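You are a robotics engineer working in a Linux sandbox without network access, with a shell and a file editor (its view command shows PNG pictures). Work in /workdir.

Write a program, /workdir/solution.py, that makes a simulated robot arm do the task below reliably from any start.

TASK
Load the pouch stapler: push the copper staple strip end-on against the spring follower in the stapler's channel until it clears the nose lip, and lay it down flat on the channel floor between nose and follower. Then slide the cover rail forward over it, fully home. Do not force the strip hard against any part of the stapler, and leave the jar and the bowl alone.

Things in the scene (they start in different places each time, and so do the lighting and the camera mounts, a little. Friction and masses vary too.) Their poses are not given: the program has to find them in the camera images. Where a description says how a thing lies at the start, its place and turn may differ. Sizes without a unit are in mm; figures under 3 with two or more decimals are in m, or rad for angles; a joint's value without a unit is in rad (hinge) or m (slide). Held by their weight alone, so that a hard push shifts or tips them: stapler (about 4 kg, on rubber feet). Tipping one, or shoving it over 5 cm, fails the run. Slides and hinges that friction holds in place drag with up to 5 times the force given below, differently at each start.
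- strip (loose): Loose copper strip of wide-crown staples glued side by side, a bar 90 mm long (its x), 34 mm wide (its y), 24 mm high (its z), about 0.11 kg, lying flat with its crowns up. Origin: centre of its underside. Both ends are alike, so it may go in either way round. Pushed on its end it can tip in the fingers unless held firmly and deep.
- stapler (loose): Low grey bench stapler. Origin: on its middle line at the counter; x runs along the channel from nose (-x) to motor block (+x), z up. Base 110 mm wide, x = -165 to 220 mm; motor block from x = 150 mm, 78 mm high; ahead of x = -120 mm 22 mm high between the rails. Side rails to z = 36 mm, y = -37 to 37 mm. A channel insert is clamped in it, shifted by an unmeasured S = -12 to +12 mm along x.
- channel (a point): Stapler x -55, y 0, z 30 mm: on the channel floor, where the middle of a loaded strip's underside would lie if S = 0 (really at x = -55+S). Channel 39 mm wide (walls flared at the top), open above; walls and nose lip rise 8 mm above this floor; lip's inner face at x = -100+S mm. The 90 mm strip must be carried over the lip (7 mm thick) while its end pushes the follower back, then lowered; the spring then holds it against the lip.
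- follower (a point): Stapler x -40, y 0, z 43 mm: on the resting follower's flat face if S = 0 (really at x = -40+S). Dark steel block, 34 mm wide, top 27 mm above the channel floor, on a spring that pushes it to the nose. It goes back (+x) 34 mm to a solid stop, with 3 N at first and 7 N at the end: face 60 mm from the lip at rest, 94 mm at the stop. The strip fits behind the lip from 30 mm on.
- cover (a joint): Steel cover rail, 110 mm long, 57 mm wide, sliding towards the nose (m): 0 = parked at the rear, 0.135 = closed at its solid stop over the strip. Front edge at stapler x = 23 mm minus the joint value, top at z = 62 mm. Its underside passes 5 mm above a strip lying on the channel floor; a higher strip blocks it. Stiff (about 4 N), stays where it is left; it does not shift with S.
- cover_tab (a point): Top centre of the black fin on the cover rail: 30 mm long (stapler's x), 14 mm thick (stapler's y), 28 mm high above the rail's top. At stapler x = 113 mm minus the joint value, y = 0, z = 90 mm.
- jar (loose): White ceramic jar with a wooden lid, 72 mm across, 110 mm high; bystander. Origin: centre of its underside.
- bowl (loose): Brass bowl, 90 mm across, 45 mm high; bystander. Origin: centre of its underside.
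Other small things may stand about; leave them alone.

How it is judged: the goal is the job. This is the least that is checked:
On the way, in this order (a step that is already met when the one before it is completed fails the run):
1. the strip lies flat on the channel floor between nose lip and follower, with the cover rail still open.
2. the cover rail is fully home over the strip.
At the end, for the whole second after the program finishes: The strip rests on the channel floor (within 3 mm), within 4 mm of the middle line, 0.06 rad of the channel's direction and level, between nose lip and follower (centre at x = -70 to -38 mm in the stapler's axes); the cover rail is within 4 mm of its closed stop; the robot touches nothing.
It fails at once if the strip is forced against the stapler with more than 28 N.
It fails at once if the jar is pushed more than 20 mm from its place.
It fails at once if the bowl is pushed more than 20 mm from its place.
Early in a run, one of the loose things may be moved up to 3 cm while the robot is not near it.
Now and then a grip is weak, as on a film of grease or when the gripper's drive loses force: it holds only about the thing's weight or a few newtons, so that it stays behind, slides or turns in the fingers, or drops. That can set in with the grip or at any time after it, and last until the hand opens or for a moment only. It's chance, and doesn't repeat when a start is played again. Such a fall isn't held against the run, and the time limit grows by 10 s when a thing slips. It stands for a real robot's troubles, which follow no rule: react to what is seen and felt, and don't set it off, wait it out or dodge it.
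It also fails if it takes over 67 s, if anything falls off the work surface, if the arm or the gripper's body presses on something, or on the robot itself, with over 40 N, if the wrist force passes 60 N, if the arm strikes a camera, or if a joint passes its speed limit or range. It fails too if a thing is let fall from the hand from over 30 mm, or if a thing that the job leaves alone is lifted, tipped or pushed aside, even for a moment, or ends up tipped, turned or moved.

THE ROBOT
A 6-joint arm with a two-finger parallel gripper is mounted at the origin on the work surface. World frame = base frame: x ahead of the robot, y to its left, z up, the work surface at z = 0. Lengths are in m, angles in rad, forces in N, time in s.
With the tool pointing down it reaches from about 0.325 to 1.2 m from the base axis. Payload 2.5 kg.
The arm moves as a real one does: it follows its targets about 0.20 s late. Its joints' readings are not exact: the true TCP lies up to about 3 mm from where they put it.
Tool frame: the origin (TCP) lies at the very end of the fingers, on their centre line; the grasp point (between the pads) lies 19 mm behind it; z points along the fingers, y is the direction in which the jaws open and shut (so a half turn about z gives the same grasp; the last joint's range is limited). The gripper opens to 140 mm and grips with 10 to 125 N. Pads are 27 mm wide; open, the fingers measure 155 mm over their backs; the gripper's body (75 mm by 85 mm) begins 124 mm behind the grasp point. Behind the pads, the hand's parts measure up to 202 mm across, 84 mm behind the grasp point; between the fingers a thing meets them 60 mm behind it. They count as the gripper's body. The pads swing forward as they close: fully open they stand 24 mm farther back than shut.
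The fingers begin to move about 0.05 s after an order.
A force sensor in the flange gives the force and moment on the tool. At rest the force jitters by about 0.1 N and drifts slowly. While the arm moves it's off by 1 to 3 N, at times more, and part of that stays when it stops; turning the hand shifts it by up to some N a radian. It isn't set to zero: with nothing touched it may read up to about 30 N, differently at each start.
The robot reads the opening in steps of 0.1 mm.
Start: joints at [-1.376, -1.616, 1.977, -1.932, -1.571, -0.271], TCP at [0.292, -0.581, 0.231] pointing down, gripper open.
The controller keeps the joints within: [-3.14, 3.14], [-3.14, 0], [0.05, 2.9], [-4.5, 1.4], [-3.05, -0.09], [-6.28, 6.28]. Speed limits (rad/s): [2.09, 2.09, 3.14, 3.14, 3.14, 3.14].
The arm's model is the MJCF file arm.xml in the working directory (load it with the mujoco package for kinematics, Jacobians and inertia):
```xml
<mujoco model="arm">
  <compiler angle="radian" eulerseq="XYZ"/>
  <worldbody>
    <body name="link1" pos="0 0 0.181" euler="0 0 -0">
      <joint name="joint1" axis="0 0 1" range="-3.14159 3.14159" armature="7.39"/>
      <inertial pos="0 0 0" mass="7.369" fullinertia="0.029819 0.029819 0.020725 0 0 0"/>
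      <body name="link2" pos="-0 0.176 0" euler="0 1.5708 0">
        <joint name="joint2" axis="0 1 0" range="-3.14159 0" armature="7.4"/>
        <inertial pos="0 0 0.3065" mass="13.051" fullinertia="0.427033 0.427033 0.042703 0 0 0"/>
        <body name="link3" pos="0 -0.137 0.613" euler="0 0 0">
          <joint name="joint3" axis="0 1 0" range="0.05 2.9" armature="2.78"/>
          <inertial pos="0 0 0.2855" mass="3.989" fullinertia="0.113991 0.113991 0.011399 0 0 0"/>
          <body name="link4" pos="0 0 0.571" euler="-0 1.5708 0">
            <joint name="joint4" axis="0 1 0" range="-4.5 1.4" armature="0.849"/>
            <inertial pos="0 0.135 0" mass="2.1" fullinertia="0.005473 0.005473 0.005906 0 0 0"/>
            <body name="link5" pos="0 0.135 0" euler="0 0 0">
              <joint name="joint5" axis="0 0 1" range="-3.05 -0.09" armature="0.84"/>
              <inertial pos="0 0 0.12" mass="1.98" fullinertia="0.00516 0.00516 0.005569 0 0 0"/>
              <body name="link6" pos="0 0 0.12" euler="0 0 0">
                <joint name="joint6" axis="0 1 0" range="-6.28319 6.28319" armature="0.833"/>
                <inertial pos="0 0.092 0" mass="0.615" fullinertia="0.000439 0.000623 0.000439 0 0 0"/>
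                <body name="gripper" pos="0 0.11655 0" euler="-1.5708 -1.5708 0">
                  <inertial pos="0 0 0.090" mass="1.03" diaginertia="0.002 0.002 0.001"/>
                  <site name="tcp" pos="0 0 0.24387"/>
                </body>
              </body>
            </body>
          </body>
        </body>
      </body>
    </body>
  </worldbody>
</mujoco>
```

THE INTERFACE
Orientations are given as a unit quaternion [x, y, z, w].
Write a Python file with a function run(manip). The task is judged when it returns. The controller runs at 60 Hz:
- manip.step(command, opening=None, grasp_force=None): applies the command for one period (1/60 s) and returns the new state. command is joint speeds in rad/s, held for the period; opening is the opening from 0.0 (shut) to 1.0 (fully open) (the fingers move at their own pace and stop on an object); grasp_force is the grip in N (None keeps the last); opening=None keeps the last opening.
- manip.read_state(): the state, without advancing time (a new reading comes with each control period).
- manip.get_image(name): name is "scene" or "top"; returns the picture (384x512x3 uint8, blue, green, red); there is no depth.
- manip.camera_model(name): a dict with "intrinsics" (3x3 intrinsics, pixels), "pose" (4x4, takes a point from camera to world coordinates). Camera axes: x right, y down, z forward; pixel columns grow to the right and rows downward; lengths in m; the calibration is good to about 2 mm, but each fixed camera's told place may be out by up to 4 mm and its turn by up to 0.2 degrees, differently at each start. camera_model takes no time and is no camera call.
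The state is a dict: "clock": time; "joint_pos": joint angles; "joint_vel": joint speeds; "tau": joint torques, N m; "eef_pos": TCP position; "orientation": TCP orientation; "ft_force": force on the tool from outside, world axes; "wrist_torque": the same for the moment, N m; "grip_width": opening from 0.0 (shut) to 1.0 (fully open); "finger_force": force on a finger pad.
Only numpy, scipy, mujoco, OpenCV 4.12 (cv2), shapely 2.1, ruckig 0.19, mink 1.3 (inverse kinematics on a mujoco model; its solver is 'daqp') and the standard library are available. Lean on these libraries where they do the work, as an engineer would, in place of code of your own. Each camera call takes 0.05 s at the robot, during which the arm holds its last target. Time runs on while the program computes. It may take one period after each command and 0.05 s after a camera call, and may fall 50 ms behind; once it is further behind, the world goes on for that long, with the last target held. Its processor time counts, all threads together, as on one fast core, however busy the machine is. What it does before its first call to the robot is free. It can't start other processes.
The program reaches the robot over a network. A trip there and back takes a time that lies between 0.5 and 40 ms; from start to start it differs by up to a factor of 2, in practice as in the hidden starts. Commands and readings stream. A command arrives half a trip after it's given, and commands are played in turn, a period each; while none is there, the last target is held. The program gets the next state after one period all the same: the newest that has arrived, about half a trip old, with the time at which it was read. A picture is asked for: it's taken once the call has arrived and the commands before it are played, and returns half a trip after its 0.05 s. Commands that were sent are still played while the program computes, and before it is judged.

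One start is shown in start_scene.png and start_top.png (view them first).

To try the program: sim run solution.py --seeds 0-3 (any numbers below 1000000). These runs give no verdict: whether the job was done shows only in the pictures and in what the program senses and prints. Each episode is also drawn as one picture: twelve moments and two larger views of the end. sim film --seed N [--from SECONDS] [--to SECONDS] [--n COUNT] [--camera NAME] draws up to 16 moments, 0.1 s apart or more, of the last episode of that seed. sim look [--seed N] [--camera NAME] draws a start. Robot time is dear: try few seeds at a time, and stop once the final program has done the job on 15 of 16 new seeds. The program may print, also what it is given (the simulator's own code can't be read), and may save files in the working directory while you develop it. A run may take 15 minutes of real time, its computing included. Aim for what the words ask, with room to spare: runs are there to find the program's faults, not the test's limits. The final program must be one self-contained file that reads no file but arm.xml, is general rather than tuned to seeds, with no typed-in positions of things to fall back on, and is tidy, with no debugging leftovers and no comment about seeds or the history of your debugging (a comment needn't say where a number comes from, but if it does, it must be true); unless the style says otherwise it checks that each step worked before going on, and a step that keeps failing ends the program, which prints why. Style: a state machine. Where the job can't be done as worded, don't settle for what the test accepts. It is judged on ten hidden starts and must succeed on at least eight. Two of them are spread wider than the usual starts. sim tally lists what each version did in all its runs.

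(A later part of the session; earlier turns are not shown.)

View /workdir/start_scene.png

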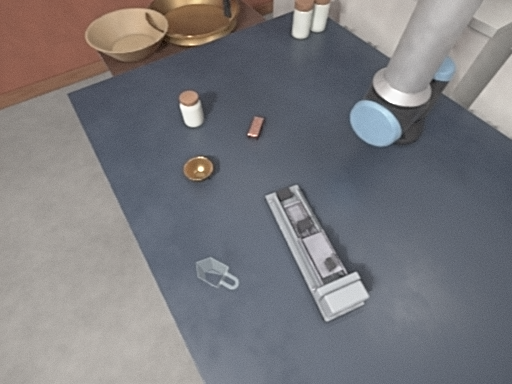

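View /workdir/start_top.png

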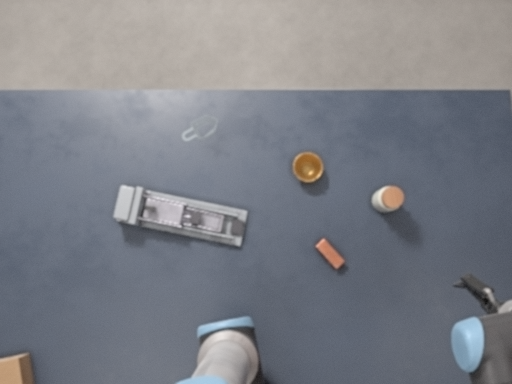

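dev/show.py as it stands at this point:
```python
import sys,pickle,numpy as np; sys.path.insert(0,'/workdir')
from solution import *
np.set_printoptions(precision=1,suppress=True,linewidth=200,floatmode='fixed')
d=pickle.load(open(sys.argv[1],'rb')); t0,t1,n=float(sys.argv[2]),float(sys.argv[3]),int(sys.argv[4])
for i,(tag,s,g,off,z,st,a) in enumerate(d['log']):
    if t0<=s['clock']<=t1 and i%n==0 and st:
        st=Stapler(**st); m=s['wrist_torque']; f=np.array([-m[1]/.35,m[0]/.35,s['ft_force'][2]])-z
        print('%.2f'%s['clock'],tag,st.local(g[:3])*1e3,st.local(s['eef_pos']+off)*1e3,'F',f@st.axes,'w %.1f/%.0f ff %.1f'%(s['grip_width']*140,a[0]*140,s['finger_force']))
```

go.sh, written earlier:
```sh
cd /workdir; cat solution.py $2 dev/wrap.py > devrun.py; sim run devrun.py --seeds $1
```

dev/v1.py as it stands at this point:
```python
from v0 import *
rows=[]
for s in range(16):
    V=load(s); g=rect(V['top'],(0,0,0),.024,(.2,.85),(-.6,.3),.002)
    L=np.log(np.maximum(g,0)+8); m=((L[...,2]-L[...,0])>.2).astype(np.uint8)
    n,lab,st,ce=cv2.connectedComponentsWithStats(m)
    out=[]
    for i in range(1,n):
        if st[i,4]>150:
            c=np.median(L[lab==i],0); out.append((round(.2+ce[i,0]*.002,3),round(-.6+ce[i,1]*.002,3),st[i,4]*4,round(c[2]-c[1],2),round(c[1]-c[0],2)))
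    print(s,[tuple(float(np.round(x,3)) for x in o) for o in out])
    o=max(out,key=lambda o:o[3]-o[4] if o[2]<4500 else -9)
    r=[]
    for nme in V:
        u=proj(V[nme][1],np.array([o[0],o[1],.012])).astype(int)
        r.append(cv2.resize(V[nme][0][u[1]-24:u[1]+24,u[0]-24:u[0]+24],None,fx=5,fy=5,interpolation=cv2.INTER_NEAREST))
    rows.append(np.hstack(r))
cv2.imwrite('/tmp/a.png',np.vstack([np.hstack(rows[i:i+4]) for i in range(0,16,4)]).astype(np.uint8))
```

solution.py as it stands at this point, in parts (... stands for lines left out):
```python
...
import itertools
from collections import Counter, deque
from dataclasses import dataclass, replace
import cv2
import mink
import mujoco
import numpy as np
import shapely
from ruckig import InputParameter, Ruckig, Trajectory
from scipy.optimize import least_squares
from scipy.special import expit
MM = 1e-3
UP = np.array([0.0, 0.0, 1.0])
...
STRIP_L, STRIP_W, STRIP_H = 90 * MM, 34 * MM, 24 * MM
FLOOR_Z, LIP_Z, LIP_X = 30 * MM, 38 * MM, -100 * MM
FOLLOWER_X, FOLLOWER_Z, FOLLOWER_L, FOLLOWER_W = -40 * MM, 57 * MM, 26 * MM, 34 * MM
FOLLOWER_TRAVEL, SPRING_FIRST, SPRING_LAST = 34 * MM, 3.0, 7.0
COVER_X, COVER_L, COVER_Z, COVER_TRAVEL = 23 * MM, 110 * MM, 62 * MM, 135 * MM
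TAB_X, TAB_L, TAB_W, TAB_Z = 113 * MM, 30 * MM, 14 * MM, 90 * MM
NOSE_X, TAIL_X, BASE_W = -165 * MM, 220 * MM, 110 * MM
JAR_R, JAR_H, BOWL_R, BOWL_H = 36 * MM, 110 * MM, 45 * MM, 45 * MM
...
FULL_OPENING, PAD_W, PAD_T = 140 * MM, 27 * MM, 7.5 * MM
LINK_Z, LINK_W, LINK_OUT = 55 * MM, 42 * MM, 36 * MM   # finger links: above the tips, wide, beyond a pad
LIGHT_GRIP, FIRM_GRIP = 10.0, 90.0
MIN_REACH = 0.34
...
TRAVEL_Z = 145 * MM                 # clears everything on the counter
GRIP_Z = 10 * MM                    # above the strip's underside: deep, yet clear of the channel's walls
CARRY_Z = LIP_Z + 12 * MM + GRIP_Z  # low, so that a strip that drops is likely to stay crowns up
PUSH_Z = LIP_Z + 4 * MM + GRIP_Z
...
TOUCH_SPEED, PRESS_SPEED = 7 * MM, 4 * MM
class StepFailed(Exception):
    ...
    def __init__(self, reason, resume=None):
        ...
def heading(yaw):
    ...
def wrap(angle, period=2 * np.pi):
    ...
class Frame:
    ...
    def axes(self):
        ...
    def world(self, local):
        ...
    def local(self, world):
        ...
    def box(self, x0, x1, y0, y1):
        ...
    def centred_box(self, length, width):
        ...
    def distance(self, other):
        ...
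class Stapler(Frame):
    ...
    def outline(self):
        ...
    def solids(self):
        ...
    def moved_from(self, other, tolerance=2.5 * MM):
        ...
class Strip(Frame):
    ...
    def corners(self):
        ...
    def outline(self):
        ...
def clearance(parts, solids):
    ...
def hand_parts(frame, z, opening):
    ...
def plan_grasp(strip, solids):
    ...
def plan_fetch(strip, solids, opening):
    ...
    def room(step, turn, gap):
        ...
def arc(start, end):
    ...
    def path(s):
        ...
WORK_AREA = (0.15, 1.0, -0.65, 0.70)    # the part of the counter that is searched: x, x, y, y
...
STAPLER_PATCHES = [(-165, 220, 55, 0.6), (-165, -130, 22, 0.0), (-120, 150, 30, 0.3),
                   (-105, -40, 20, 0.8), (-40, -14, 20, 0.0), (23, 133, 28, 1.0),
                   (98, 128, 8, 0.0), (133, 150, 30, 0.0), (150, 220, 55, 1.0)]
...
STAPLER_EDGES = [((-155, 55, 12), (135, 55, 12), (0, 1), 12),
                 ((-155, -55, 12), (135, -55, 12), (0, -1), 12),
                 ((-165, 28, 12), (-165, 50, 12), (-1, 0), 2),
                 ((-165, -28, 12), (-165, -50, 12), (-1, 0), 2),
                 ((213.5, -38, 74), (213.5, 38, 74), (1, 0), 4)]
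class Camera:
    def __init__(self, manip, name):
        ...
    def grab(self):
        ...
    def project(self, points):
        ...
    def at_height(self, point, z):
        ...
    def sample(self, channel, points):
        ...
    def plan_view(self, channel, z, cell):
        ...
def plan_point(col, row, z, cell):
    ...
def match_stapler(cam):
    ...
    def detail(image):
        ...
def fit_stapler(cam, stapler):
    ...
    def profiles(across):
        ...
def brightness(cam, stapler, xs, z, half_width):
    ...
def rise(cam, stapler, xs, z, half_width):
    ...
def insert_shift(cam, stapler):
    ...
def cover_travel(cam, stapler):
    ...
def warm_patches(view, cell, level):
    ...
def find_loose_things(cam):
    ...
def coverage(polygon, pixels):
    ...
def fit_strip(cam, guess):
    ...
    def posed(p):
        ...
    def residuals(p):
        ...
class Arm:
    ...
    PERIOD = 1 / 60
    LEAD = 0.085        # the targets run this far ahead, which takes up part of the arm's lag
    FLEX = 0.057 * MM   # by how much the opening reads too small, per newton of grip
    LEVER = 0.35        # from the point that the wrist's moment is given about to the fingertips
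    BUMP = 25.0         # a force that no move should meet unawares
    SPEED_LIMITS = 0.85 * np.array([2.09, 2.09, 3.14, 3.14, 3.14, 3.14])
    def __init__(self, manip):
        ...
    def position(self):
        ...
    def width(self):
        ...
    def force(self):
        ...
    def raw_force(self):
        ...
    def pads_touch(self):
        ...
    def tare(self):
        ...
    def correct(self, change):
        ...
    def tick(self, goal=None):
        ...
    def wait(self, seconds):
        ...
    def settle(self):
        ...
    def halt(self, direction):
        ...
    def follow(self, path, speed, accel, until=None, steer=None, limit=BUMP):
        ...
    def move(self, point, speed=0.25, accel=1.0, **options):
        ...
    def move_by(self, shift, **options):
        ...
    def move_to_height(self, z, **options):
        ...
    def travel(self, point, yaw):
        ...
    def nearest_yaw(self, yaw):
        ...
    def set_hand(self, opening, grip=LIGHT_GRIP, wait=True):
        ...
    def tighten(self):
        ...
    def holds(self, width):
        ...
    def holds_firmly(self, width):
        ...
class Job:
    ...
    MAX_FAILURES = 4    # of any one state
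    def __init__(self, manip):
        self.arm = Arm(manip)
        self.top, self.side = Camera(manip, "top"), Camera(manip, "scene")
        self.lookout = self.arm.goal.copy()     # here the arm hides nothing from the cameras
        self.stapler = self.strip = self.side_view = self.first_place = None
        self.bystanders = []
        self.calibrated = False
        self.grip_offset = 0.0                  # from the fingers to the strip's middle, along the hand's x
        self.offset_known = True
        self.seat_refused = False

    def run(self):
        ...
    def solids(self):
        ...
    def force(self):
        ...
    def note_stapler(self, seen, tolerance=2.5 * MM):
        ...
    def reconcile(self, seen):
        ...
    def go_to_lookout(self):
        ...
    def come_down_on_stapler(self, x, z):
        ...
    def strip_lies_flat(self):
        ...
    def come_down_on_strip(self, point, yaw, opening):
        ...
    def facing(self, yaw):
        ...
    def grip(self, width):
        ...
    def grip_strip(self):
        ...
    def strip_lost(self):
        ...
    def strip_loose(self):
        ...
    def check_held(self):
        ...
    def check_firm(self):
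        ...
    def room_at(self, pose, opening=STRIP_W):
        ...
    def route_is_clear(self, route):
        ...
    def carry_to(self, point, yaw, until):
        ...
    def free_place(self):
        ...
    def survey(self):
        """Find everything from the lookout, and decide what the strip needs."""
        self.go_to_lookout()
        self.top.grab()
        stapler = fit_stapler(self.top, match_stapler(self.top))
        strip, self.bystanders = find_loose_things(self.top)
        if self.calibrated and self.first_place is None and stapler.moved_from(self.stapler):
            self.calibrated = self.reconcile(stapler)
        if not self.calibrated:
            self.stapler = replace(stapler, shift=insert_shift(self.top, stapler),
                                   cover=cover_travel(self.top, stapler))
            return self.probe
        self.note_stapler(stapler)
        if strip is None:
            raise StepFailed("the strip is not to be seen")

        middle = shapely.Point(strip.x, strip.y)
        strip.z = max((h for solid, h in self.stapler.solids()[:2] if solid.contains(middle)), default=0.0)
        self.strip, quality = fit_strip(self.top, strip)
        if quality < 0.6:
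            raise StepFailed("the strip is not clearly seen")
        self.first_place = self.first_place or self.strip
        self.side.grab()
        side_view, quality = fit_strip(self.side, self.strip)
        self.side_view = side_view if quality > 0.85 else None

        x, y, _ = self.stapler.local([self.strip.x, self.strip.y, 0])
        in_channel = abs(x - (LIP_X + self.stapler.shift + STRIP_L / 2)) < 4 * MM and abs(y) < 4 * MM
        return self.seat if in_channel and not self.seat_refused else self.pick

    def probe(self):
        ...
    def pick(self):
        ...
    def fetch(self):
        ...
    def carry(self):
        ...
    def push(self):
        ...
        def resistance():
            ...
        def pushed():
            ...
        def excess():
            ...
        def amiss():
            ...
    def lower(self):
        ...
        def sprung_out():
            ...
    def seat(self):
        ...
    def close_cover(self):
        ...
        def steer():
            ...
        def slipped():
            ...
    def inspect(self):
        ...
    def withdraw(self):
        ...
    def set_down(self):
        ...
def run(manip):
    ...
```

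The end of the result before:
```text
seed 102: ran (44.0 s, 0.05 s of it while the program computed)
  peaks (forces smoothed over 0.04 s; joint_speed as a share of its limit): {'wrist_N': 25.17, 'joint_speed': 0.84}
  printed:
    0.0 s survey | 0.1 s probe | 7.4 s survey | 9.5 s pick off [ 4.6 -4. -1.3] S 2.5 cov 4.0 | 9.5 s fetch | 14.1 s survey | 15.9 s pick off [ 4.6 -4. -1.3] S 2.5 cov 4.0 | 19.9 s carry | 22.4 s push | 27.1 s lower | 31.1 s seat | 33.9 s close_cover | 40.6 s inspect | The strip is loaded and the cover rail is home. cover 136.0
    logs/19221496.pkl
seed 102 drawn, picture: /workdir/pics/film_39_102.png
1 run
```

```bash
cd /workdir; python dev/show.py logs/19221496.pkl 11.8 14.3 6; python dev/summ.py logs/19221496.pkl logs/19008423.pkl logs/19091817.pkl; sim film --seed 102 --from 11 --to 21 --n 12
```

```text
11.81 fetch [-418.0 -141.4   29.4] [-417.9 -141.2   30.4] F [-0.1  0.0  0.7] w 112.0/112 ff 0.0
11.91 fetch [-418.0 -141.4   25.6] [-418.1 -141.5   29.3] F [-0.0  0.0  1.0] w 112.0/112 ff 0.0
12.01 fetch [-418.0 -141.4   21.6] [-418.1 -141.5   26.0] F [-0.0  0.1  0.1] w 112.0/112 ff 0.0
12.11 fetch [-418.0 -141.4   17.6] [-418.0 -141.5   22.0] F [-0.0  0.0  0.6] w 112.0/112 ff 0.0
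12.21 fetch [-418.0 -141.4   13.6] [-418.0 -141.4   18.0] F [-0.0  0.0  0.3] w 112.0/112 ff 0.0
12.31 fetch [-418.0 -141.4    9.6] [-418.0 -141.4   14.0] F [-0.0  0.0  0.2] w 112.0/112 ff 0.0
12.41 fetch [-418.0 -141.4    5.7] [-418.0 -141.4   10.0] F [-0.0  0.1 -0.3] w 112.0/112 ff 0.0
12.51 fetch [-418.0 -141.4    4.0] [-418.0 -141.4    6.2] F [-0.1  0.0 -0.2] w 112.0/112 ff 0.0
12.61 fetch [-418.0 -141.4    4.0] [-417.9 -141.3    4.3] F [-0.0  0.1  0.2] w 112.0/112 ff 0.0
12.71 fetch [-418.0 -141.4    4.0] [-418.0 -141.4    4.1] F [-0.0  0.0  0.2] w 107.9/86 ff 0.0
12.81 fetch [-418.0 -141.4    4.0] [-418.1 -141.5    4.1] F [-0.5  0.8 -0.5] w 89.4/86 ff 11.5
12.91 fetch [-418.0 -141.4    4.0] [-418.1 -141.5    4.1] F [0.1 0.1 2.0] w 89.4/86 ff 11.7
13.01 fetch [-418.0 -141.4    5.5] [-418.1 -141.5    4.2] F [-0.1 -0.3 -0.1] w 89.4/86 ff 11.6
13.11 fetch [-418.0 -141.4    7.0] [-417.9 -141.2    5.4] F [-0.0  0.1 -1.4] w 89.4/86 ff 11.5
13.21 fetch [-417.9 -141.4    7.0] [-418.0 -141.4    6.7] F [-0.1  0.0 -0.9] w 89.4/86 ff 11.5
13.31 fetch [-413.7 -140.6    7.0] [-417.7 -141.3    6.9] F [-0.4 -0.0 -0.9] w 89.4/86 ff 11.5
13.41 fetch [-404.1 -138.8    7.0] [-413.4 -140.5    6.9] F [-0.5 -0.0 -2.1] w 89.4/86 ff 11.5
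13.51 fetch [-394.3 -136.9    7.0] [-404.7 -138.9    6.9] F [-0.1  0.0 -1.1] w 89.4/86 ff 11.5
13.61 fetch [-384.4 -135.0    7.0] [-395.1 -137.0    6.9] F [-0.0  0.0 -2.1] w 89.4/86 ff 11.5
13.71 fetch [-374.7 -133.2    7.0] [-385.3 -135.2    6.9] F [-0.0  0.0 -1.5] w 89.4/86 ff 11.5
13.81 fetch [-369.1 -132.1    7.0] [-375.8 -133.4    6.9] F [ 0.3  0.1 -1.1] w 89.4/86 ff 11.5
13.91 fetch [-368.9 -132.1    7.0] [-370.2 -132.2    6.9] F [ 0.3  0.1 -0.9] w 89.4/86 ff 11.5
14.01 fetch [-368.9 -132.1    7.0] [-369.1 -132.0    6.9] F [0.0 0.1 0.6] w 93.4/112 ff 0.0
14.11 fetch [-368.9 -132.1    7.0] [-369.0 -132.1    7.0] F [-0.0  0.0  0.3] w 111.7/112 ff 0.0
14.21 survey [-368.9 -132.1   11.0] [-368.9 -132.1    7.1] F [-0.0 -0.0 -0.3] w 112.0/112 ff 0.0
19221496 peak probe 15 pick 7 push 14 lower 13 seat 11 close_cover 25 | land 40.3 latF 0.8 xend 0.7 seat 53.9 drag 12.1 dy 0.1 | stapler moves 9s:0.0/-0.0 16s:0.1/0.1 21s:0.1/-0.0 43s:0.1/-0.0
19008423 peak probe 15 pick 8 push 14 lower 13 seat 12 close_cover 16 withdraw 7 set_down 9 | land 40.3 latF 0.6 xend 1.6 seat 53.9 drag 4.5 dy 0.2 | stapler moves 5s:26.9/-0.1 15s:0.0/-0.0 21s:0.1/-0.0 26s:0.5/-0.0 41s:0.5/0.0 62s:0.1/-0.0
19091817 peak probe 12 pick 8 push 13 lower 12 seat 12 close_cover 22 set_down 1 | land 40.7 latF 1.1 xend 0.0 seat 53.9 drag 7.8 dy 0.2 | stapler moves 9s:17.5/0.1 18s:0.0/-0.0 23s:0.1/-0.1 26s:0.1/0.1 30s:0.4/-0.1 51s:0.3/0.1
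picture: /workdir/pics/part_3_102.png
```

View /workdir/pics/part_3_102.png

```bash
cd /workdir; sed -n '1,/^class Job/p' solution.py | sed -n '1,175p;/^class Arm/,$p'; awk 'length>115' solution.py; python -m pyflakes solution.py 2>&1 | head
```

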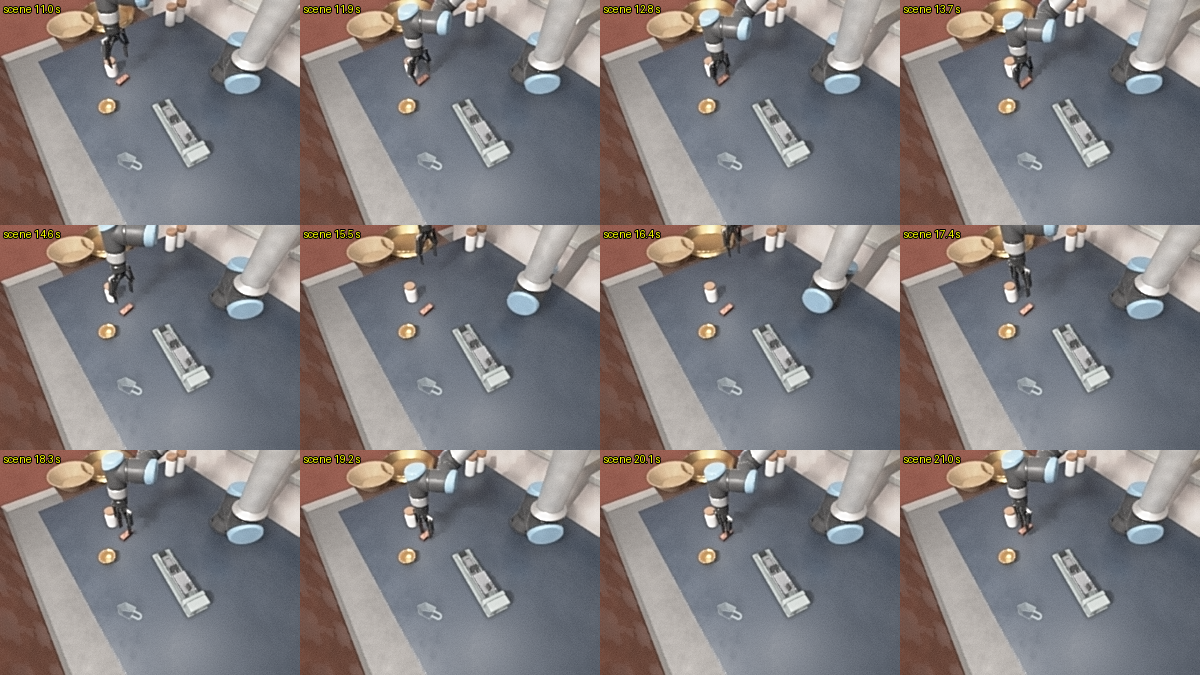

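```text
"""Load a staple strip into the pouch stapler and slide the cover rail home.

The program is a state machine (class Job).  The top camera gives the places of things,
touching the follower ties those to the arm's own readings, and the loading itself is
done by feel.  Units: m, rad, N, s.
"""
import itertools
from collections import Counter, deque
from dataclasses import dataclass, replace

import cv2
import mink
import mujoco
import numpy as np
import shapely
from ruckig import InputParameter, Ruckig, Trajectory
from scipy.optimize import least_squares
from scipy.special import expit

MM = 1e-3
UP = np.array([0.0, 0.0, 1.0])

# The things.  Stapler figures are in its own axes, for an unshifted channel insert.
STRIP_L, STRIP_W, STRIP_H = 90 * MM, 34 * MM, 24 * MM
FLOOR_Z, LIP_Z, LIP_X = 30 * MM, 38 * MM, -100 * MM
FOLLOWER_X, FOLLOWER_Z, FOLLOWER_L, FOLLOWER_W = -40 * MM, 57 * MM, 26 * MM, 34 * MM
FOLLOWER_TRAVEL, SPRING_FIRST, SPRING_LAST = 34 * MM, 3.0, 7.0
COVER_X, COVER_L, COVER_Z, COVER_TRAVEL = 23 * MM, 110 * MM, 62 * MM, 135 * MM
TAB_X, TAB_L, TAB_W, TAB_Z = 113 * MM, 30 * MM, 14 * MM, 90 * MM
NOSE_X, TAIL_X, BASE_W = -165 * MM, 220 * MM, 110 * MM
JAR_R, JAR_H, BOWL_R, BOWL_H = 36 * MM, 110 * MM, 45 * MM, 45 * MM

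# The hand.
FULL_OPENING, PAD_W, PAD_T = 140 * MM, 27 * MM, 7.5 * MM
LINK_Z, LINK_W, LINK_OUT = 55 * MM, 42 * MM, 36 * MM   # finger links: above the tips, wide, beyond a pad
LIGHT_GRIP, FIRM_GRIP = 10.0, 90.0
MIN_REACH = 0.34

# Heights of the fingertips.
TRAVEL_Z = 145 * MM                 # clears everything on the counter
GRIP_Z = 10 * MM                    # above the strip's underside: deep, yet clear of the channel's walls
CARRY_Z = LIP_Z + 12 * MM + GRIP_Z  # low, so that a strip that drops is likely to stay crowns up
PUSH_Z = LIP_Z + 4 * MM + GRIP_Z

# Contacts are stiff and the arm stops late, so the speed sets the force of a touch.
TOUCH_SPEED, PRESS_SPEED = 7 * MM, 4 * MM


class StepFailed(Exception):
    """A step's check says that it did not work.  `resume` may name the state to go on from."""

    def __init__(self, reason, resume=None):
        super().__init__(reason)
        self.resume = resume


# ---------------------------------------------------------------- geometry

def heading(yaw):
    """Rotation matrix of a turn about the vertical."""
    c, s = np.cos(yaw), np.sin(yaw)
    return np.array([[c, -s, 0.0], [s, c, 0.0], [0.0, 0.0, 1.0]])


def wrap(angle, period=2 * np.pi):
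    return (angle + period / 2) % period - period / 2


@dataclass
class Frame:
    """Axes that stand on the counter."""
    x: float
    y: float
    yaw: float

    @property
    def axes(self):
        return heading(self.yaw)

    def world(self, local):
        return np.asarray(local) @ self.axes.T + [self.x, self.y, 0.0]

    def local(self, world):
        return (np.asarray(world) - [self.x, self.y, 0.0]) @ self.axes

    def box(self, x0, x1, y0, y1):
        return shapely.Polygon(self.world([(x0, y0, 0), (x1, y0, 0), (x1, y1, 0), (x0, y1, 0)])[:, :2])

    def centred_box(self, length, width):
        return self.box(-length / 2, length / 2, -width / 2, width / 2)

    def distance(self, other):
        return np.hypot(self.x - other.x, self.y - other.y)


@dataclass
class Stapler(Frame):
    shift: float = 0.0      # of the channel insert
    cover: float = 0.0      # travel of the cover rail

    def outline(self):
        return self.box(NOSE_X, TAIL_X, -BASE_W / 2, BASE_W / 2)

    def solids(self):
        """Base, rails, follower, and cover with motor block, each as (outline, height)."""
        return [(self.outline(), 18 * MM),
                (self.box(NOSE_X, TAIL_X, -37 * MM, 37 * MM), LIP_Z),
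                (self.box(FOLLOWER_X + self.shift, COVER_X, -FOLLOWER_W / 2, FOLLOWER_W / 2), FOLLOWER_Z),
                (self.box(COVER_X - self.cover, TAIL_X, -BASE_W / 2, BASE_W / 2), TAB_Z)]

    def moved_from(self, other, tolerance=2.5 * MM):
        ends = [(NOSE_X, 0, 0), (TAIL_X, 0, 0)]
        return np.linalg.norm(self.world(ends) - other.world(ends), axis=1).max() > tolerance


@dataclass
class Strip(Frame):
    z: float = 0.0          # of its underside

    def corners(self):
        """The top face's four corners, then the underside's."""
        return self.world([(x * STRIP_L / 2, y * STRIP_W / 2, z) for z in (self.z + STRIP_H, self.z)
                           for x, y in ((1, 1), (-1, 1), (-1, -1), (1, -1))])

    def outline(self):
        return self.centred_box(STRIP_L, STRIP_W)


def clearance(parts, solids):
    """Least gap between parts (outline, underside) and solids (outline, height) that reach them."""
    return min((part.distance(solid) for part, underside in parts for solid, height in solids
                if height > underside - 2 * MM), default=np.inf)


def hand_parts(frame, z, opening):
    """The pads and the finger links as (outline, underside), with the fingertips at height z."""
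    inner, outer = opening / 2, opening / 2 + PAD_T
    return [(frame.box(-PAD_W / 2, PAD_W / 2, inner, outer), z),
            (frame.box(-PAD_W / 2, PAD_W / 2, -outer, -inner), z),
            (frame.centred_box(LINK_W, opening + 2 * LINK_OUT), z + LINK_Z)]


def plan_grasp(strip, solids):
    """The deepest, most central grip across the strip that has room around it, or None.

    A grip is (offset along the strip, height of the fingertips, opening).
    """
    options = []
    heights = [z for z in (GRIP_Z, 21 * MM, LIP_Z + 3 * MM) if z < strip.z + STRIP_H - 6 * MM]
    for offset, z, opening in itertools.product(np.arange(-24, 25, 8) * MM, heights,
                                                np.array([66, 56, 48]) * MM):
        frame = Frame(*strip.world([offset, 0, 0])[:2], strip.yaw)
        room = clearance(hand_parts(frame, z, opening), solids)
        if room > 4 * MM:
            play = (opening - STRIP_W) / 2
            merit = min(room, play, 10 * MM) + 0.05 * play - 0.15 * abs(offset) - z
            options.append((merit, offset, z, opening))
    return max(options)[1:] if options else None


def plan_fetch(strip, solids, opening):
    """A short step into the open for a strip that is held by its ends, or None."""
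    def room(step, turn, gap):
        moved = replace(strip, x=strip.x + step[0], y=strip.y + step[1])
        hand = Frame(moved.x, moved.y, moved.yaw + turn)
        return clearance([(moved.outline(), 0.0), *hand_parts(hand, GRIP_Z, gap)], solids)

    steps = [50 * MM * heading(angle)[:, 0] for angle in np.arange(12) * np.pi / 6]
    steps = [step for step in steps if np.hypot(strip.x + step[0], strip.y + step[1]) > MIN_REACH
             and all(room(s * step, np.pi / 2, opening) > 3 * MM for s in np.linspace(0, 1, 6))]
    return max(steps, key=lambda step: room(step, 0.0, 2 * STRIP_W), default=None)


def arc(start, end):
    """A path between two poses (x, y, z, yaw) that swings round the arm's base."""
class Arm:
    """Moves the downward-pointing hand.  A pose is (x, y, z, yaw) of the fingertips."""

    PERIOD = 1 / 60
    LEAD = 0.085        # the targets run this far ahead, which takes up part of the arm's lag
    FLEX = 0.057 * MM   # by how much the opening reads too small, per newton of grip
    LEVER = 0.35        # from the point that the wrist's moment is given about to the fingertips
    BUMP = 25.0         # a force that no move should meet unawares
    SPEED_LIMITS = 0.85 * np.array([2.09, 2.09, 3.14, 3.14, 3.14, 3.14])

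    def __init__(self, manip):
        model = mujoco.MjModel.from_xml_path("arm.xml")
        self.target = mink.Configuration(model)
        self.task = mink.FrameTask("tcp", "site", position_cost=1.0, orientation_cost=0.5)
        self.limits = [mink.ConfigurationLimit(model),
                       mink.VelocityLimit(model, {f"joint{i + 1}": limit
                                                  for i, limit in enumerate(self.SPEED_LIMITS)})]
        self.manip = manip
        self.state = manip.read_state()
        self.target.update(np.array(self.state["joint_pos"]))
        tcp = self.target.get_transform_frame_to_world("tcp", "site")
        self.goal = np.array([*tcp.translation(), tcp.rotation().compute_yaw_radians()])
        self.offset = np.zeros(3)       # what the top camera sees, less what the joints read
        self.opening, self.grip = FULL_OPENING, LIGHT_GRIP
        self.least_grip = 0.0           # the lowest finger force since the grip was tightened
        self.readings = deque([self.raw_force()], maxlen=8)
        self.zero = self.readings[0]

    @property
    def position(self):
        return np.array(self.state["eef_pos"]) + self.offset

    @property
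    def width(self):
        return self.state["grip_width"] * FULL_OPENING + self.FLEX * self.state["finger_force"]

    @property
    def force(self):
        """Force on the fingertips since the last tare."""
        return self.readings[-1] - self.zero

    def raw_force(self):
        """The sideways parts come from the wrist's moment, which is steadier than its force."""
        moment = self.state["wrist_torque"]
        return np.array([-moment[1] / self.LEVER, moment[0] / self.LEVER, self.state["ft_force"][2]])

    def pads_touch(self):
        return self.state["finger_force"] > 0.7

    def tare(self):
        self.zero = np.mean(self.readings, axis=0)

    def correct(self, change):
        """Add to the offset without moving the arm."""
        self.offset = self.offset + change
        self.goal = self.goal + [*change, 0.0]

    def tick(self, goal=None):
        goal = self.goal if goal is None else goal
        aim = goal + (goal - self.goal) * self.LEAD / self.PERIOD
        self.goal = goal
        down = mink.SO3.from_rpy_radians(np.pi, 0.0, aim[3])
        self.task.set_target(mink.SE3.from_rotation_and_translation(down, aim[:3] - self.offset))
        speeds = mink.solve_ik(self.target, [self.task], self.PERIOD, "daqp", 1e-8, limits=self.limits)
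        self.target.integrate_inplace(speeds, self.PERIOD)
        self.state = self.manip.step(speeds, self.opening / FULL_OPENING, self.grip)
        self.readings.append(self.raw_force())
        self.least_grip = min(self.least_grip, self.state["finger_force"])

    def wait(self, seconds):
        for _ in range(round(seconds / self.PERIOD)):
            self.tick()

    def settle(self):
        """Wait until the arm has caught up with its goal."""
        for _ in range(40):
            if np.linalg.norm(self.position - self.goal[:3]) < 0.3 * MM:
                return
            self.tick()

    def halt(self, direction):
        """Stop where the hand is now, dropping what it still lags by along `direction`."""
        unit = direction / (np.linalg.norm(direction) + 1e-9)
        behind = max((self.goal[:3] - self.position) @ unit, 0.0)
        self.goal = self.goal - [*(behind * unit), 0.0]
        self.tick()

    def follow(self, path, speed, accel, until=None, steer=None, limit=BUMP):
        """Run along path(0..1).  Gives the position at which `until()` became true, else None.

        `steer()` gives a velocity that is added to the path's.  A force over `limit` fails the step.
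        """
        span = path(1.0) - path(0.0)
        length = max(np.linalg.norm(span[:3]), 0.25 * abs(span[3]), 1e-5)
        plan, profile = InputParameter(1), Trajectory(1)
        plan.current_position, plan.target_position = [0.0], [length]
        plan.max_velocity, plan.max_acceleration, plan.max_jerk = [speed], [accel], [12 * accel]
        Ruckig(1).calculate(plan, profile)
        limit = max(limit, np.linalg.norm(self.force) + 10)     # the hand may always back out of a contact
        drift = np.zeros(4)
        for t in np.arange(self.PERIOD, profile.duration + 0.33, self.PERIOD):
            if steer:
                drift[:3] += steer() * self.PERIOD
            before = self.position
            self.tick(path(profile.at_time(min(t, profile.duration))[0][0] / length) + drift)
            place = self.position
            if np.linalg.norm(self.force) > limit:
                self.halt(self.goal[:3] - place)
                raise StepFailed("the hand bumped into something")
            if until and until():
                self.halt(span[:3])
                return place
            arrived = np.linalg.norm(place - self.goal[:3]) < 0.01 * speed
            slowed = 0 < np.linalg.norm(place - before) < 0.2 * speed * self.PERIOD
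            if t > profile.duration + 0.05 and (arrived or slowed):
                break
        return None

    def move(self, point, speed=0.25, accel=1.0, **options):
        """Move the fingertips in a straight line."""
        start, end = self.goal, np.array([*point, self.goal[3]])
        return self.follow(lambda s: start + s * (end - start), speed, accel, **options)

    def move_by(self, shift, **options):
        return self.move(self.goal[:3] + shift, **options)

    def move_to_height(self, z, **options):
        return self.move([*self.goal[:2], z], **options)

    def travel(self, point, yaw):
        """Rise above everything and swing the empty hand over a point."""
        if self.goal[2] < TRAVEL_Z - MM:
            self.move_to_height(TRAVEL_Z, speed=0.4, accel=2.0)
        radius = min(np.hypot(*point[:2]), np.hypot(*self.goal[:2]))
        self.follow(arc(self.goal, np.array([*point[:2], TRAVEL_Z, yaw])), min(0.8, 1.6 * radius), 2.0)

    def nearest_yaw(self, yaw):
        """Of the hand's headings that give the same grip, the nearest one that the wrist can take."""
        yaw = self.goal[3] + wrap(yaw - self.goal[3], np.pi)
        return yaw - np.pi * np.sign(yaw) if abs(yaw) > 1.25 * np.pi else yaw

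    def set_hand(self, opening, grip=LIGHT_GRIP, wait=True):
        """Order an opening, and wait until the fingers have stopped."""
        self.opening, self.grip = opening, grip
        widths = deque(maxlen=8)
        for _ in range(70 if wait else 0):
            self.tick()
            widths.append(self.width)
            if abs(self.width - opening) < 0.5 * MM or (len(widths) == 8 and np.ptp(widths) < 0.3 * MM):
                return

    def tighten(self):
        """Raise the grip gradually, backing off by as much as the pads swing forward."""
        steps = 20
        for self.grip in np.linspace(self.grip, FIRM_GRIP, steps):
            self.tick(self.goal + [0, 0, 0.5 * MM / steps, 0])
        self.wait(0.05)
        self.least_grip = self.state["finger_force"]

    def holds(self, width):
        return abs(self.width - width) < 4 * MM

    def holds_firmly(self, width):
        return self.holds(width) and self.least_grip > FIRM_GRIP / 2


# ---------------------------------------------------------------- the job

class Job:
```

```bash
cd /workdir; python - <<'E'
s=open('solution.py').read()
def rep(a,b):
    global s
    assert s.count(a)==1,(s.count(a),a)
    s=s.replace(a,b)
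rep("TAB_X, TAB_L, TAB_W, TAB_Z = 113 * MM, 30 * MM, 14 * MM, 90 * MM","TAB_X, TAB_W, TAB_Z = 113 * MM, 14 * MM, 90 * MM")
rep('''    def set_hand(self, opening, grip=LIGHT_GRIP, wait=True):
        """Order an opening, and wait until the fingers have stopped."""
        self.opening, self.grip = opening, grip
''','''    def set_hand(self, opening, wait=True):
        """Order an opening with a light grip, and wait until the fingers have stopped."""
        self.opening, self.grip = opening, LIGHT_GRIP
''')
rep('''        self.follow(arc(self.goal, np.array([*point[:2], TRAVEL_Z, yaw])), min(0.8, 1.6 * radius), 2.0)
''','''        end = np.array([*point[:2], max(point[2], TRAVEL_Z), yaw])
        self.follow(arc(self.goal, end), min(0.8, 1.6 * radius), 2.0)
''')
rep('''LINK_Z, LINK_W, LINK_OUT = 55 * MM, 42 * MM, 36 * MM   # finger links: above the tips, wide, beyond a pad
''','''# A box around the finger links: its height above the tips, its width, and its reach beyond a pad's face.
LINK_Z, LINK_W, LINK_OUT = 55 * MM, 42 * MM, 36 * MM
''')
rep('''        self.offset_known = True
        self.seat_refused = False
''','''        self.offset_known = True                # false once the strip may have slid in the fingers
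        self.seat_tried = False                 # pressing has been tried since the strip was last picked
''')
s=s.replace("seat_refused","seat_tried")
rep('''done by feel.  Units: m, rad, N, s.
''','''done by feel.  Units: m, rad, N, s.

    survey > probe > survey > pick > carry > push > lower > seat > close_cover > inspect

`fetch` frees a strip that lies too close to something; `withdraw` and `set_down` renew
a grip that has slipped.
''')
open('solution.py','w').write(s)
E
sim run solution.py --seeds 200-207 > /tmp/r1.txt; python - <<'E'
import re
t=open('/tmp/r1.txt').read()
print(re.sub(r'\n    +',' | ',t))
E
```

```text
seed 200: ran (37.44 s, 0.12 s of it while the program computed)
  peaks (forces smoothed over 0.04 s; joint_speed as a share of its limit): {'wrist_N': 23.83, 'joint_speed': 0.7}
  printed: | 0.0 s  survey | 0.1 s  probe | 7.6 s  survey | 9.8 s  pick | 13.3 s  carry | 16.3 s  push | 20.8 s  lower | 24.5 s  seat | 27.3 s  close_cover | 34.0 s  inspect | The strip is loaded and the cover rail is home.
seed 201: ran (36.68 s)
  peaks (forces smoothed over 0.04 s; joint_speed as a share of its limit): {'wrist_N': 24.79, 'joint_speed': 0.63}
  printed: | 0.0 s  survey | 0.1 s  probe | 7.4 s  survey | 9.4 s  pick | 13.0 s  carry | 15.5 s  push | 20.1 s  lower | 24.0 s  seat | 26.8 s  close_cover | 33.3 s  inspect | The strip is loaded and the cover rail is home.
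seed 202: ran (43.6 s, 0.06 s of it while the program computed)
  peaks (forces smoothed over 0.04 s; joint_speed as a share of its limit): {'wrist_N': 25.18, 'joint_speed': 0.83}
  printed: | 0.0 s  survey | 0.1 s  probe | failed: the follower is not where it was seen | 4.4 s  survey | 6.4 s  probe | 13.9 s  survey | 16.0 s  pick | 19.6 s  carry | 22.2 s  push | 26.8 s  lower | 30.9 s  seat | 33.7 s  close_cover | 40.1 s  inspect | The strip is loaded and the cover rail is home.
seed 203: ran (36.33 s)
  peaks (forces smoothed over 0.04 s; joint_speed as a share of its limit): {'wrist_N': 16.92, 'joint_speed': 0.72}
  printed: | 0.0 s  survey | 0.1 s  probe | 7.3 s  survey | 9.3 s  pick | 12.9 s  carry | 15.2 s  push | 19.8 s  lower | 23.7 s  seat | 26.4 s  close_cover | 33.0 s  inspect | The strip is loaded and the cover rail is home.
seed 204: ran (37.08 s, 0.1 s of it while the program computed)
  peaks (forces smoothed over 0.04 s; joint_speed as a share of its limit): {'wrist_N': 23.93, 'joint_speed': 0.7}
  printed: | 0.0 s  survey | 0.1 s  probe | 7.5 s  survey | 9.6 s  pick | 13.2 s  carry | 15.6 s  push | 20.2 s  lower | 24.0 s  seat | 26.8 s  close_cover | 33.6 s  inspect | The strip is loaded and the cover rail is home.
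seed 205: ran (44.68 s, 0.14 s of it while the program computed)
  peaks (forces smoothed over 0.04 s; joint_speed as a share of its limit): {'wrist_N': 17.74, 'joint_speed': 0.78}
  printed: | 0.0 s  survey | 0.1 s  probe | failed: the fingers did not pass the follower's sides | 5.3 s  survey | 7.3 s  probe | 14.8 s  survey | 16.9 s  pick | 20.5 s  carry | 23.2 s  push | 27.9 s  lower | 31.7 s  seat | 34.6 s  close_cover | 41.2 s  inspect | The strip is loaded and the cover rail is home.
seed 206: ran (37.08 s, 0.07 s of it while the program computed)
  peaks (forces smoothed over 0.04 s; joint_speed as a share of its limit): {'wrist_N': 25.5, 'joint_speed': 0.65}
  printed: | 0.0 s  survey | 0.1 s  probe | 7.7 s  survey | 9.8 s  pick | 13.5 s  carry | 15.7 s  push | 20.4 s  lower | 24.1 s  seat | 26.9 s  close_cover | 33.6 s  inspect | The strip is loaded and the cover rail is home.
seed 207: ran (37.75 s)
  peaks (forces smoothed over 0.04 s; joint_speed as a share of its limit): {'wrist_N': 25.99, 'joint_speed': 0.84}
  printed: | 0.0 s  survey | 0.1 s  probe | 7.5 s  survey | 9.6 s  pick | 13.4 s  carry | 16.1 s  push | 20.8 s  lower | 24.8 s  seat | 27.6 s  close_cover | 34.3 s  inspect | The strip is loaded and the cover rail is home.
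seed 200 drawn, picture: /workdir/pics/film_47_200.png
seed 201 drawn, picture: /workdir/pics/film_47_201.png
seed 202 drawn, picture: /workdir/pics/film_47_202.png
seed 203 drawn, picture: /workdir/pics/film_47_203.png
seed 204 drawn, picture: /workdir/pics/film_47_204.png
seed 205 drawn, picture: /workdir/pics/film_47_205.png
seed 206 drawn, picture: /workdir/pics/film_47_206.png
seed 207 drawn, picture: /workdir/pics/film_47_207.png
8 run
```

```bash
cd /workdir; sim run solution.py --seeds 208-215 > /tmp/r2.txt; python - <<'E'
import re,glob,cv2,numpy as np
t=open('/tmp/r2.txt').read()
print(re.sub(r'\n    +',' | ',t))
T=[]
for s in range(200,216):
    im=cv2.imread(sorted(glob.glob(f'pics/film_*_{s}.png'))[-1])
    a=cv2.resize(im[0:225,0:300][30:215,40:240],None,fx=1.2,fy=1.2); b=cv2.resize(im[675:,600:][60:430,80:480],(240,222),interpolation=cv2.INTER_AREA)
    T.append(np.hstack([a,b]))
cv2.imwrite('/tmp/a.png',np.vstack([np.hstack(T[i:i+4]) for i in range(0,16,4)]))
E
sim tally
```

View /tmp/a.png

```text
seed 208: ran (37.66 s)
  peaks (forces smoothed over 0.04 s; joint_speed as a share of its limit): {'wrist_N': 24.5, 'joint_speed': 0.64}
  printed: | 0.0 s  survey | 0.1 s  probe | 7.8 s  survey | 10.1 s  pick | 14.0 s  carry | 16.2 s  push | 20.9 s  lower | 24.7 s  seat | 27.5 s  close_cover | 34.1 s  inspect | The strip is loaded and the cover rail is home.
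seed 209: ran (37.38 s, 0.07 s of it while the program computed)
  peaks (forces smoothed over 0.04 s; joint_speed as a share of its limit): {'wrist_N': 23.22, 'joint_speed': 0.77}
  printed: | 0.0 s  survey | 0.1 s  probe | 7.8 s  survey | 9.9 s  pick | 13.6 s  carry | 16.0 s  push | 20.7 s  lower | 24.4 s  seat | 27.3 s  close_cover | 33.9 s  inspect | The strip is loaded and the cover rail is home.
seed 210: ran (37.0 s, 0.08 s of it while the program computed)
  peaks (forces smoothed over 0.04 s; joint_speed as a share of its limit): {'wrist_N': 26.59, 'joint_speed': 0.62}
  printed: | 0.0 s  survey | 0.1 s  probe | 7.8 s  survey | 9.8 s  pick | 13.5 s  carry | 15.7 s  push | 20.3 s  lower | 24.2 s  seat | 27.0 s  close_cover | 33.6 s  inspect | The strip is loaded and the cover rail is home.
seed 211: ran (46.91 s, 0.07 s of it while the program computed)
  peaks (forces smoothed over 0.04 s; joint_speed as a share of its limit): {'wrist_N': 22.87, 'joint_speed': 0.72}
  printed: | 0.0 s  survey | 0.1 s  probe | 7.8 s  survey | 9.9 s  probe | 17.3 s  survey | 19.4 s  pick | 23.0 s  carry | 25.7 s  push | 30.3 s  lower | 34.3 s  seat | 37.1 s  close_cover | 43.5 s  inspect | The strip is loaded and the cover rail is home.
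seed 212: ran (42.77 s)
  peaks (forces smoothed over 0.04 s; joint_speed as a share of its limit): {'wrist_N': 29.16, 'joint_speed': 0.6}
  printed: | 0.0 s  survey | 0.1 s  probe | failed: the follower is not where it was seen | 4.2 s  survey | 6.1 s  probe | 13.5 s  survey | 15.4 s  pick | 19.0 s  carry | 21.5 s  push | 26.2 s  lower | 30.2 s  seat | 33.0 s  close_cover | 39.5 s  inspect | The strip is loaded and the cover rail is home.
seed 213: ran (36.71 s)
  peaks (forces smoothed over 0.04 s; joint_speed as a share of its limit): {'wrist_N': 24.26, 'joint_speed': 0.71}
  printed: | 0.0 s  survey | 0.1 s  probe | 7.3 s  survey | 9.4 s  pick | 13.1 s  carry | 15.6 s  push | 20.2 s  lower | 23.9 s  seat | 26.7 s  close_cover | 33.2 s  inspect | The strip is loaded and the cover rail is home.
seed 214: ran (37.01 s, 0.05 s of it while the program computed)
  peaks (forces smoothed over 0.04 s; joint_speed as a share of its limit): {'wrist_N': 28.28, 'joint_speed': 0.66}
  printed: | 0.0 s  survey | 0.1 s  probe | 7.6 s  survey | 9.7 s  pick | 13.4 s  carry | 15.8 s  push | 20.5 s  lower | 24.4 s  seat | 27.2 s  close_cover | 33.5 s  inspect | The strip is loaded and the cover rail is home.
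seed 215: ran (36.9 s, 0.05 s of it while the program computed)
  peaks (forces smoothed over 0.04 s; joint_speed as a share of its limit): {'wrist_N': 31.43, 'joint_speed': 0.6}
  printed: | 0.0 s  survey | 0.1 s  probe | 7.5 s  survey | 9.5 s  pick | 13.1 s  carry | 15.4 s  push | 20.1 s  lower | 24.3 s  seat | 27.1 s  close_cover | 33.6 s  inspect | The strip is loaded and the cover rail is home.
seed 208 drawn, picture: /workdir/pics/film_55_208.png
seed 209 drawn, picture: /workdir/pics/film_55_209.png
seed 210 drawn, picture: /workdir/pics/film_55_210.png
seed 211 drawn, picture: /workdir/pics/film_55_211.png
seed 212 drawn, picture: /workdir/pics/film_55_212.png
seed 213 drawn, picture: /workdir/pics/film_55_213.png
seed 214 drawn, picture: /workdir/pics/film_55_214.png
seed 215 drawn, picture: /workdir/pics/film_55_215.png
8 run

versions 1-7: 28 runs
version 8, devrun.py: 1 runs, on seeds 11; peak wrist force 24 N, highest fall 5 mm, largest shift of a thing to be left alone 0 mm
version 9, devrun.py: 1 runs, on seeds 10; peak wrist force 20 N, highest fall 1 mm, largest shift of a thing to be left alone 0 mm
version 10, devrun.py: 1 runs, on seeds 12; peak wrist force 20 N, highest fall 1 mm, largest shift of a thing to be left alone 0 mm
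version 11, devrun.py: 1 runs, on seeds 13; peak wrist force 14 N, highest fall 0 mm, largest shift of a thing to be left alone 0 mm
version 12, devrun.py: 1 runs, on seeds 14; peak wrist force 28 N, highest fall 0 mm, largest shift of a thing to be left alone 0 mm
version 13, devrun.py: 1 runs, on seeds 15; peak wrist force 23 N, highest fall 1 mm, largest shift of a thing to be left alone 0 mm
version 14, devrun.py: 1 runs, on seeds 16; peak wrist force 23 N, highest fall 0 mm, largest shift of a thing to be left alone 0 mm
version 15, devrun.py: 1 runs, on seeds 102; peak wrist force 12 N, highest fall 0 mm, largest shift of a thing to be left alone 0 mm
version 16, devrun.py: 1 runs, on seeds 136; peak wrist force 16 N, highest fall 30 mm, largest shift of a thing to be left alone 0 mm
version 17, devrun.py: 1 runs, on seeds 117; peak wrist force 21 N, highest fall 5 mm, largest shift of a thing to be left alone 0 mm
version 18, devrun.py: 1 runs, on seeds 102; peak wrist force 25 N, highest fall 0 mm, largest shift of a thing to be left alone 0 mm
version 19, solution.py as it stands: 16 runs, on seeds 200-215; peak wrist force 31 N, highest fall 0 mm, largest shift of a thing to be left alone 0 mm
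```

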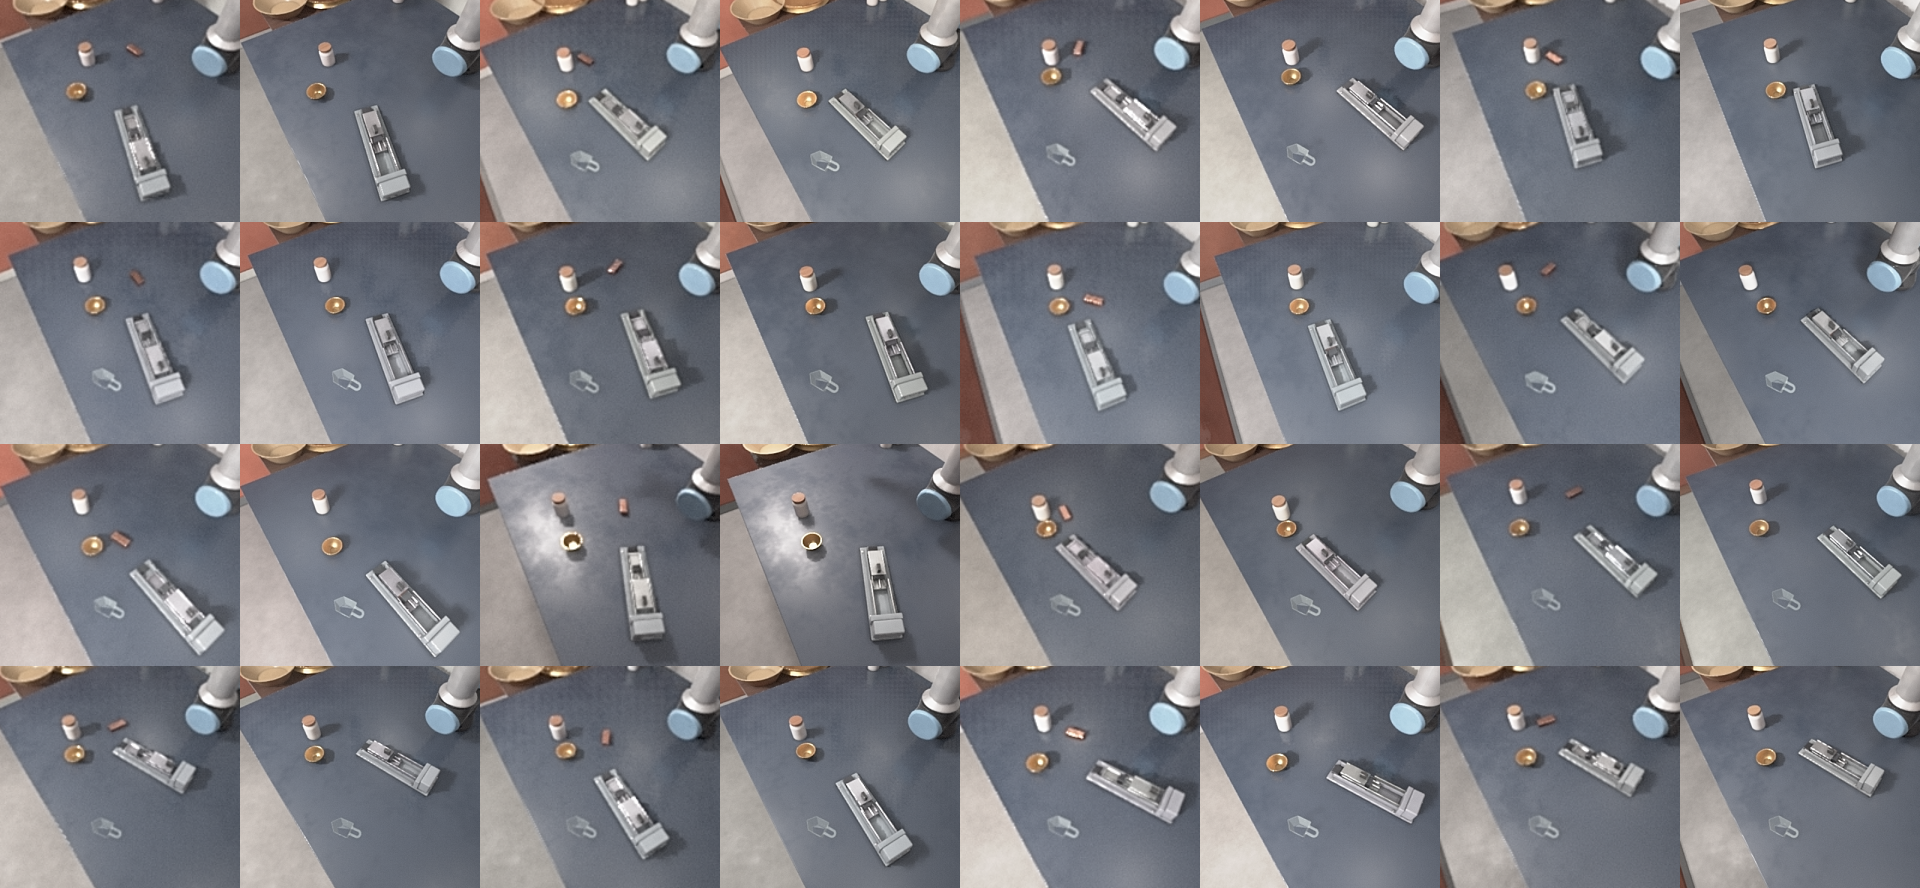

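```bash
cd /workdir; python dev/show.py logs/19008423.pkl 18.4 19.6 4; bash dev/go.sh 215 > /tmp/r3.txt; head -2 /tmp/r3.txt; python dev/summ.py $(grep -o 'logs/[0-9]*.pkl' /tmp/r3.txt); rm -f exp1.py devrun.py capture.py; grep -nE "seed|debug|TODO|open\(" solution.py; wc -l solution.py; sim tally | grep "as it stands"
```

```text
18.46 carry [-213.5 -118.5   14.2] [-213.5 -118.5   10.9] F [-0.0  0.0 -2.5] w 29.2/0 ff 88.3
18.52 carry [-213.5 -118.5   19.9] [-213.4 -118.3   12.5] F [-0.0 -0.0 -2.7] w 29.2/0 ff 88.3
18.59 carry [-213.5 -118.5   27.5] [-213.4 -118.2   16.6] F [-0.1  0.1 -1.5] w 29.2/0 ff 88.3
18.66 carry [-213.5 -118.5   35.5] [-213.4 -118.3   22.9] F [-0.1  0.1 -0.6] w 29.2/0 ff 88.3
18.73 carry [-213.5 -118.5   43.5] [-213.5 -118.4   30.4] F [-0.0 -0.0 -1.5] w 29.2/0 ff 88.3
18.79 carry [-213.5 -118.5   51.1] [-213.5 -118.5   38.2] F [-0.0 -0.0 -1.6] w 29.2/0 ff 88.3
18.86 carry [-213.5 -118.5   56.6] [-213.5 -118.6   46.0] F [ 0.0 -0.0 -1.1] w 29.2/0 ff 88.3
18.93 carry [-213.5 -118.5   59.4] [-213.6 -118.7   52.6] F [ 0.0 -0.1 -1.6] w 29.2/0 ff 88.3
18.99 carry [-213.5 -118.5   60.0] [-213.6 -118.8   57.0] F [ 0.0 -0.1 -0.7] w 31.9/0 ff 38.2
19.06 set_down [-213.5 -118.5   56.8] [-213.6 -118.8   59.0] F [ 0.0  0.0 -1.0] w 33.4/0 ff 9.7
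19.12 set_down [-213.5 -118.5   53.9] [-213.6 -118.8   58.7] F [ 0.0  0.0 -0.2] w 33.2/0 ff 0.0
19.19 set_down [-213.5 -118.5   47.8] [-213.6 -118.8   56.6] F [-0.0  0.0  1.4] w 7.6/0 ff 0.0
19.26 set_down [-213.5 -118.5   41.2] [-213.7 -118.9   51.8] F [-0.0  0.0  0.2] w 0.1/0 ff 0.0
19.32 set_down [-213.5 -118.5   35.1] [-213.6 -118.8   45.5] F [-0.1  0.1  0.9] w 0.0/0 ff 0.0
19.39 set_down [-213.5 -118.5   32.3] [-213.6 -118.6   39.2] F [-0.1 -0.0  0.0] w 0.0/0 ff 0.0
19.46 set_down [-213.5 -118.5   32.0] [-213.4 -118.4   34.6] F [-0.1  0.1 -1.2] w 0.0/0 ff 0.0
19.52 set_down [-213.5 -118.5   32.0] [-213.4 -118.3   32.7] F [-0.1  0.1 -0.2] w 0.0/0 ff 0.0
19.59 survey [-213.5 -118.5   33.2] [-213.5 -118.4   32.2] F [-0.1  0.0  0.4] w 0.0/0 ff 0.0
seed 215: ran (36.87 s)
  peaks (forces smoothed over 0.04 s; joint_speed as a share of its limit): {'wrist_N': 31.36, 'joint_speed': 0.6}
19692789 peak probe 14 pick 7 push 12 lower 12 seat 13 close_cover 32 | land 40.3 latF 0.5 xend -0.9 seat 54.0 drag 12.4 dy 0.2 | stapler moves 9s:0.0/0.0 14s:0.0/-0.0 36s:0.1/-0.0
1051 solution.py
version 19, solution.py as it stands: 16 runs, on seeds 200-215; peak wrist force 31 N, highest fall 0 mm, largest shift of a thing to be left alone 0 mm
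```

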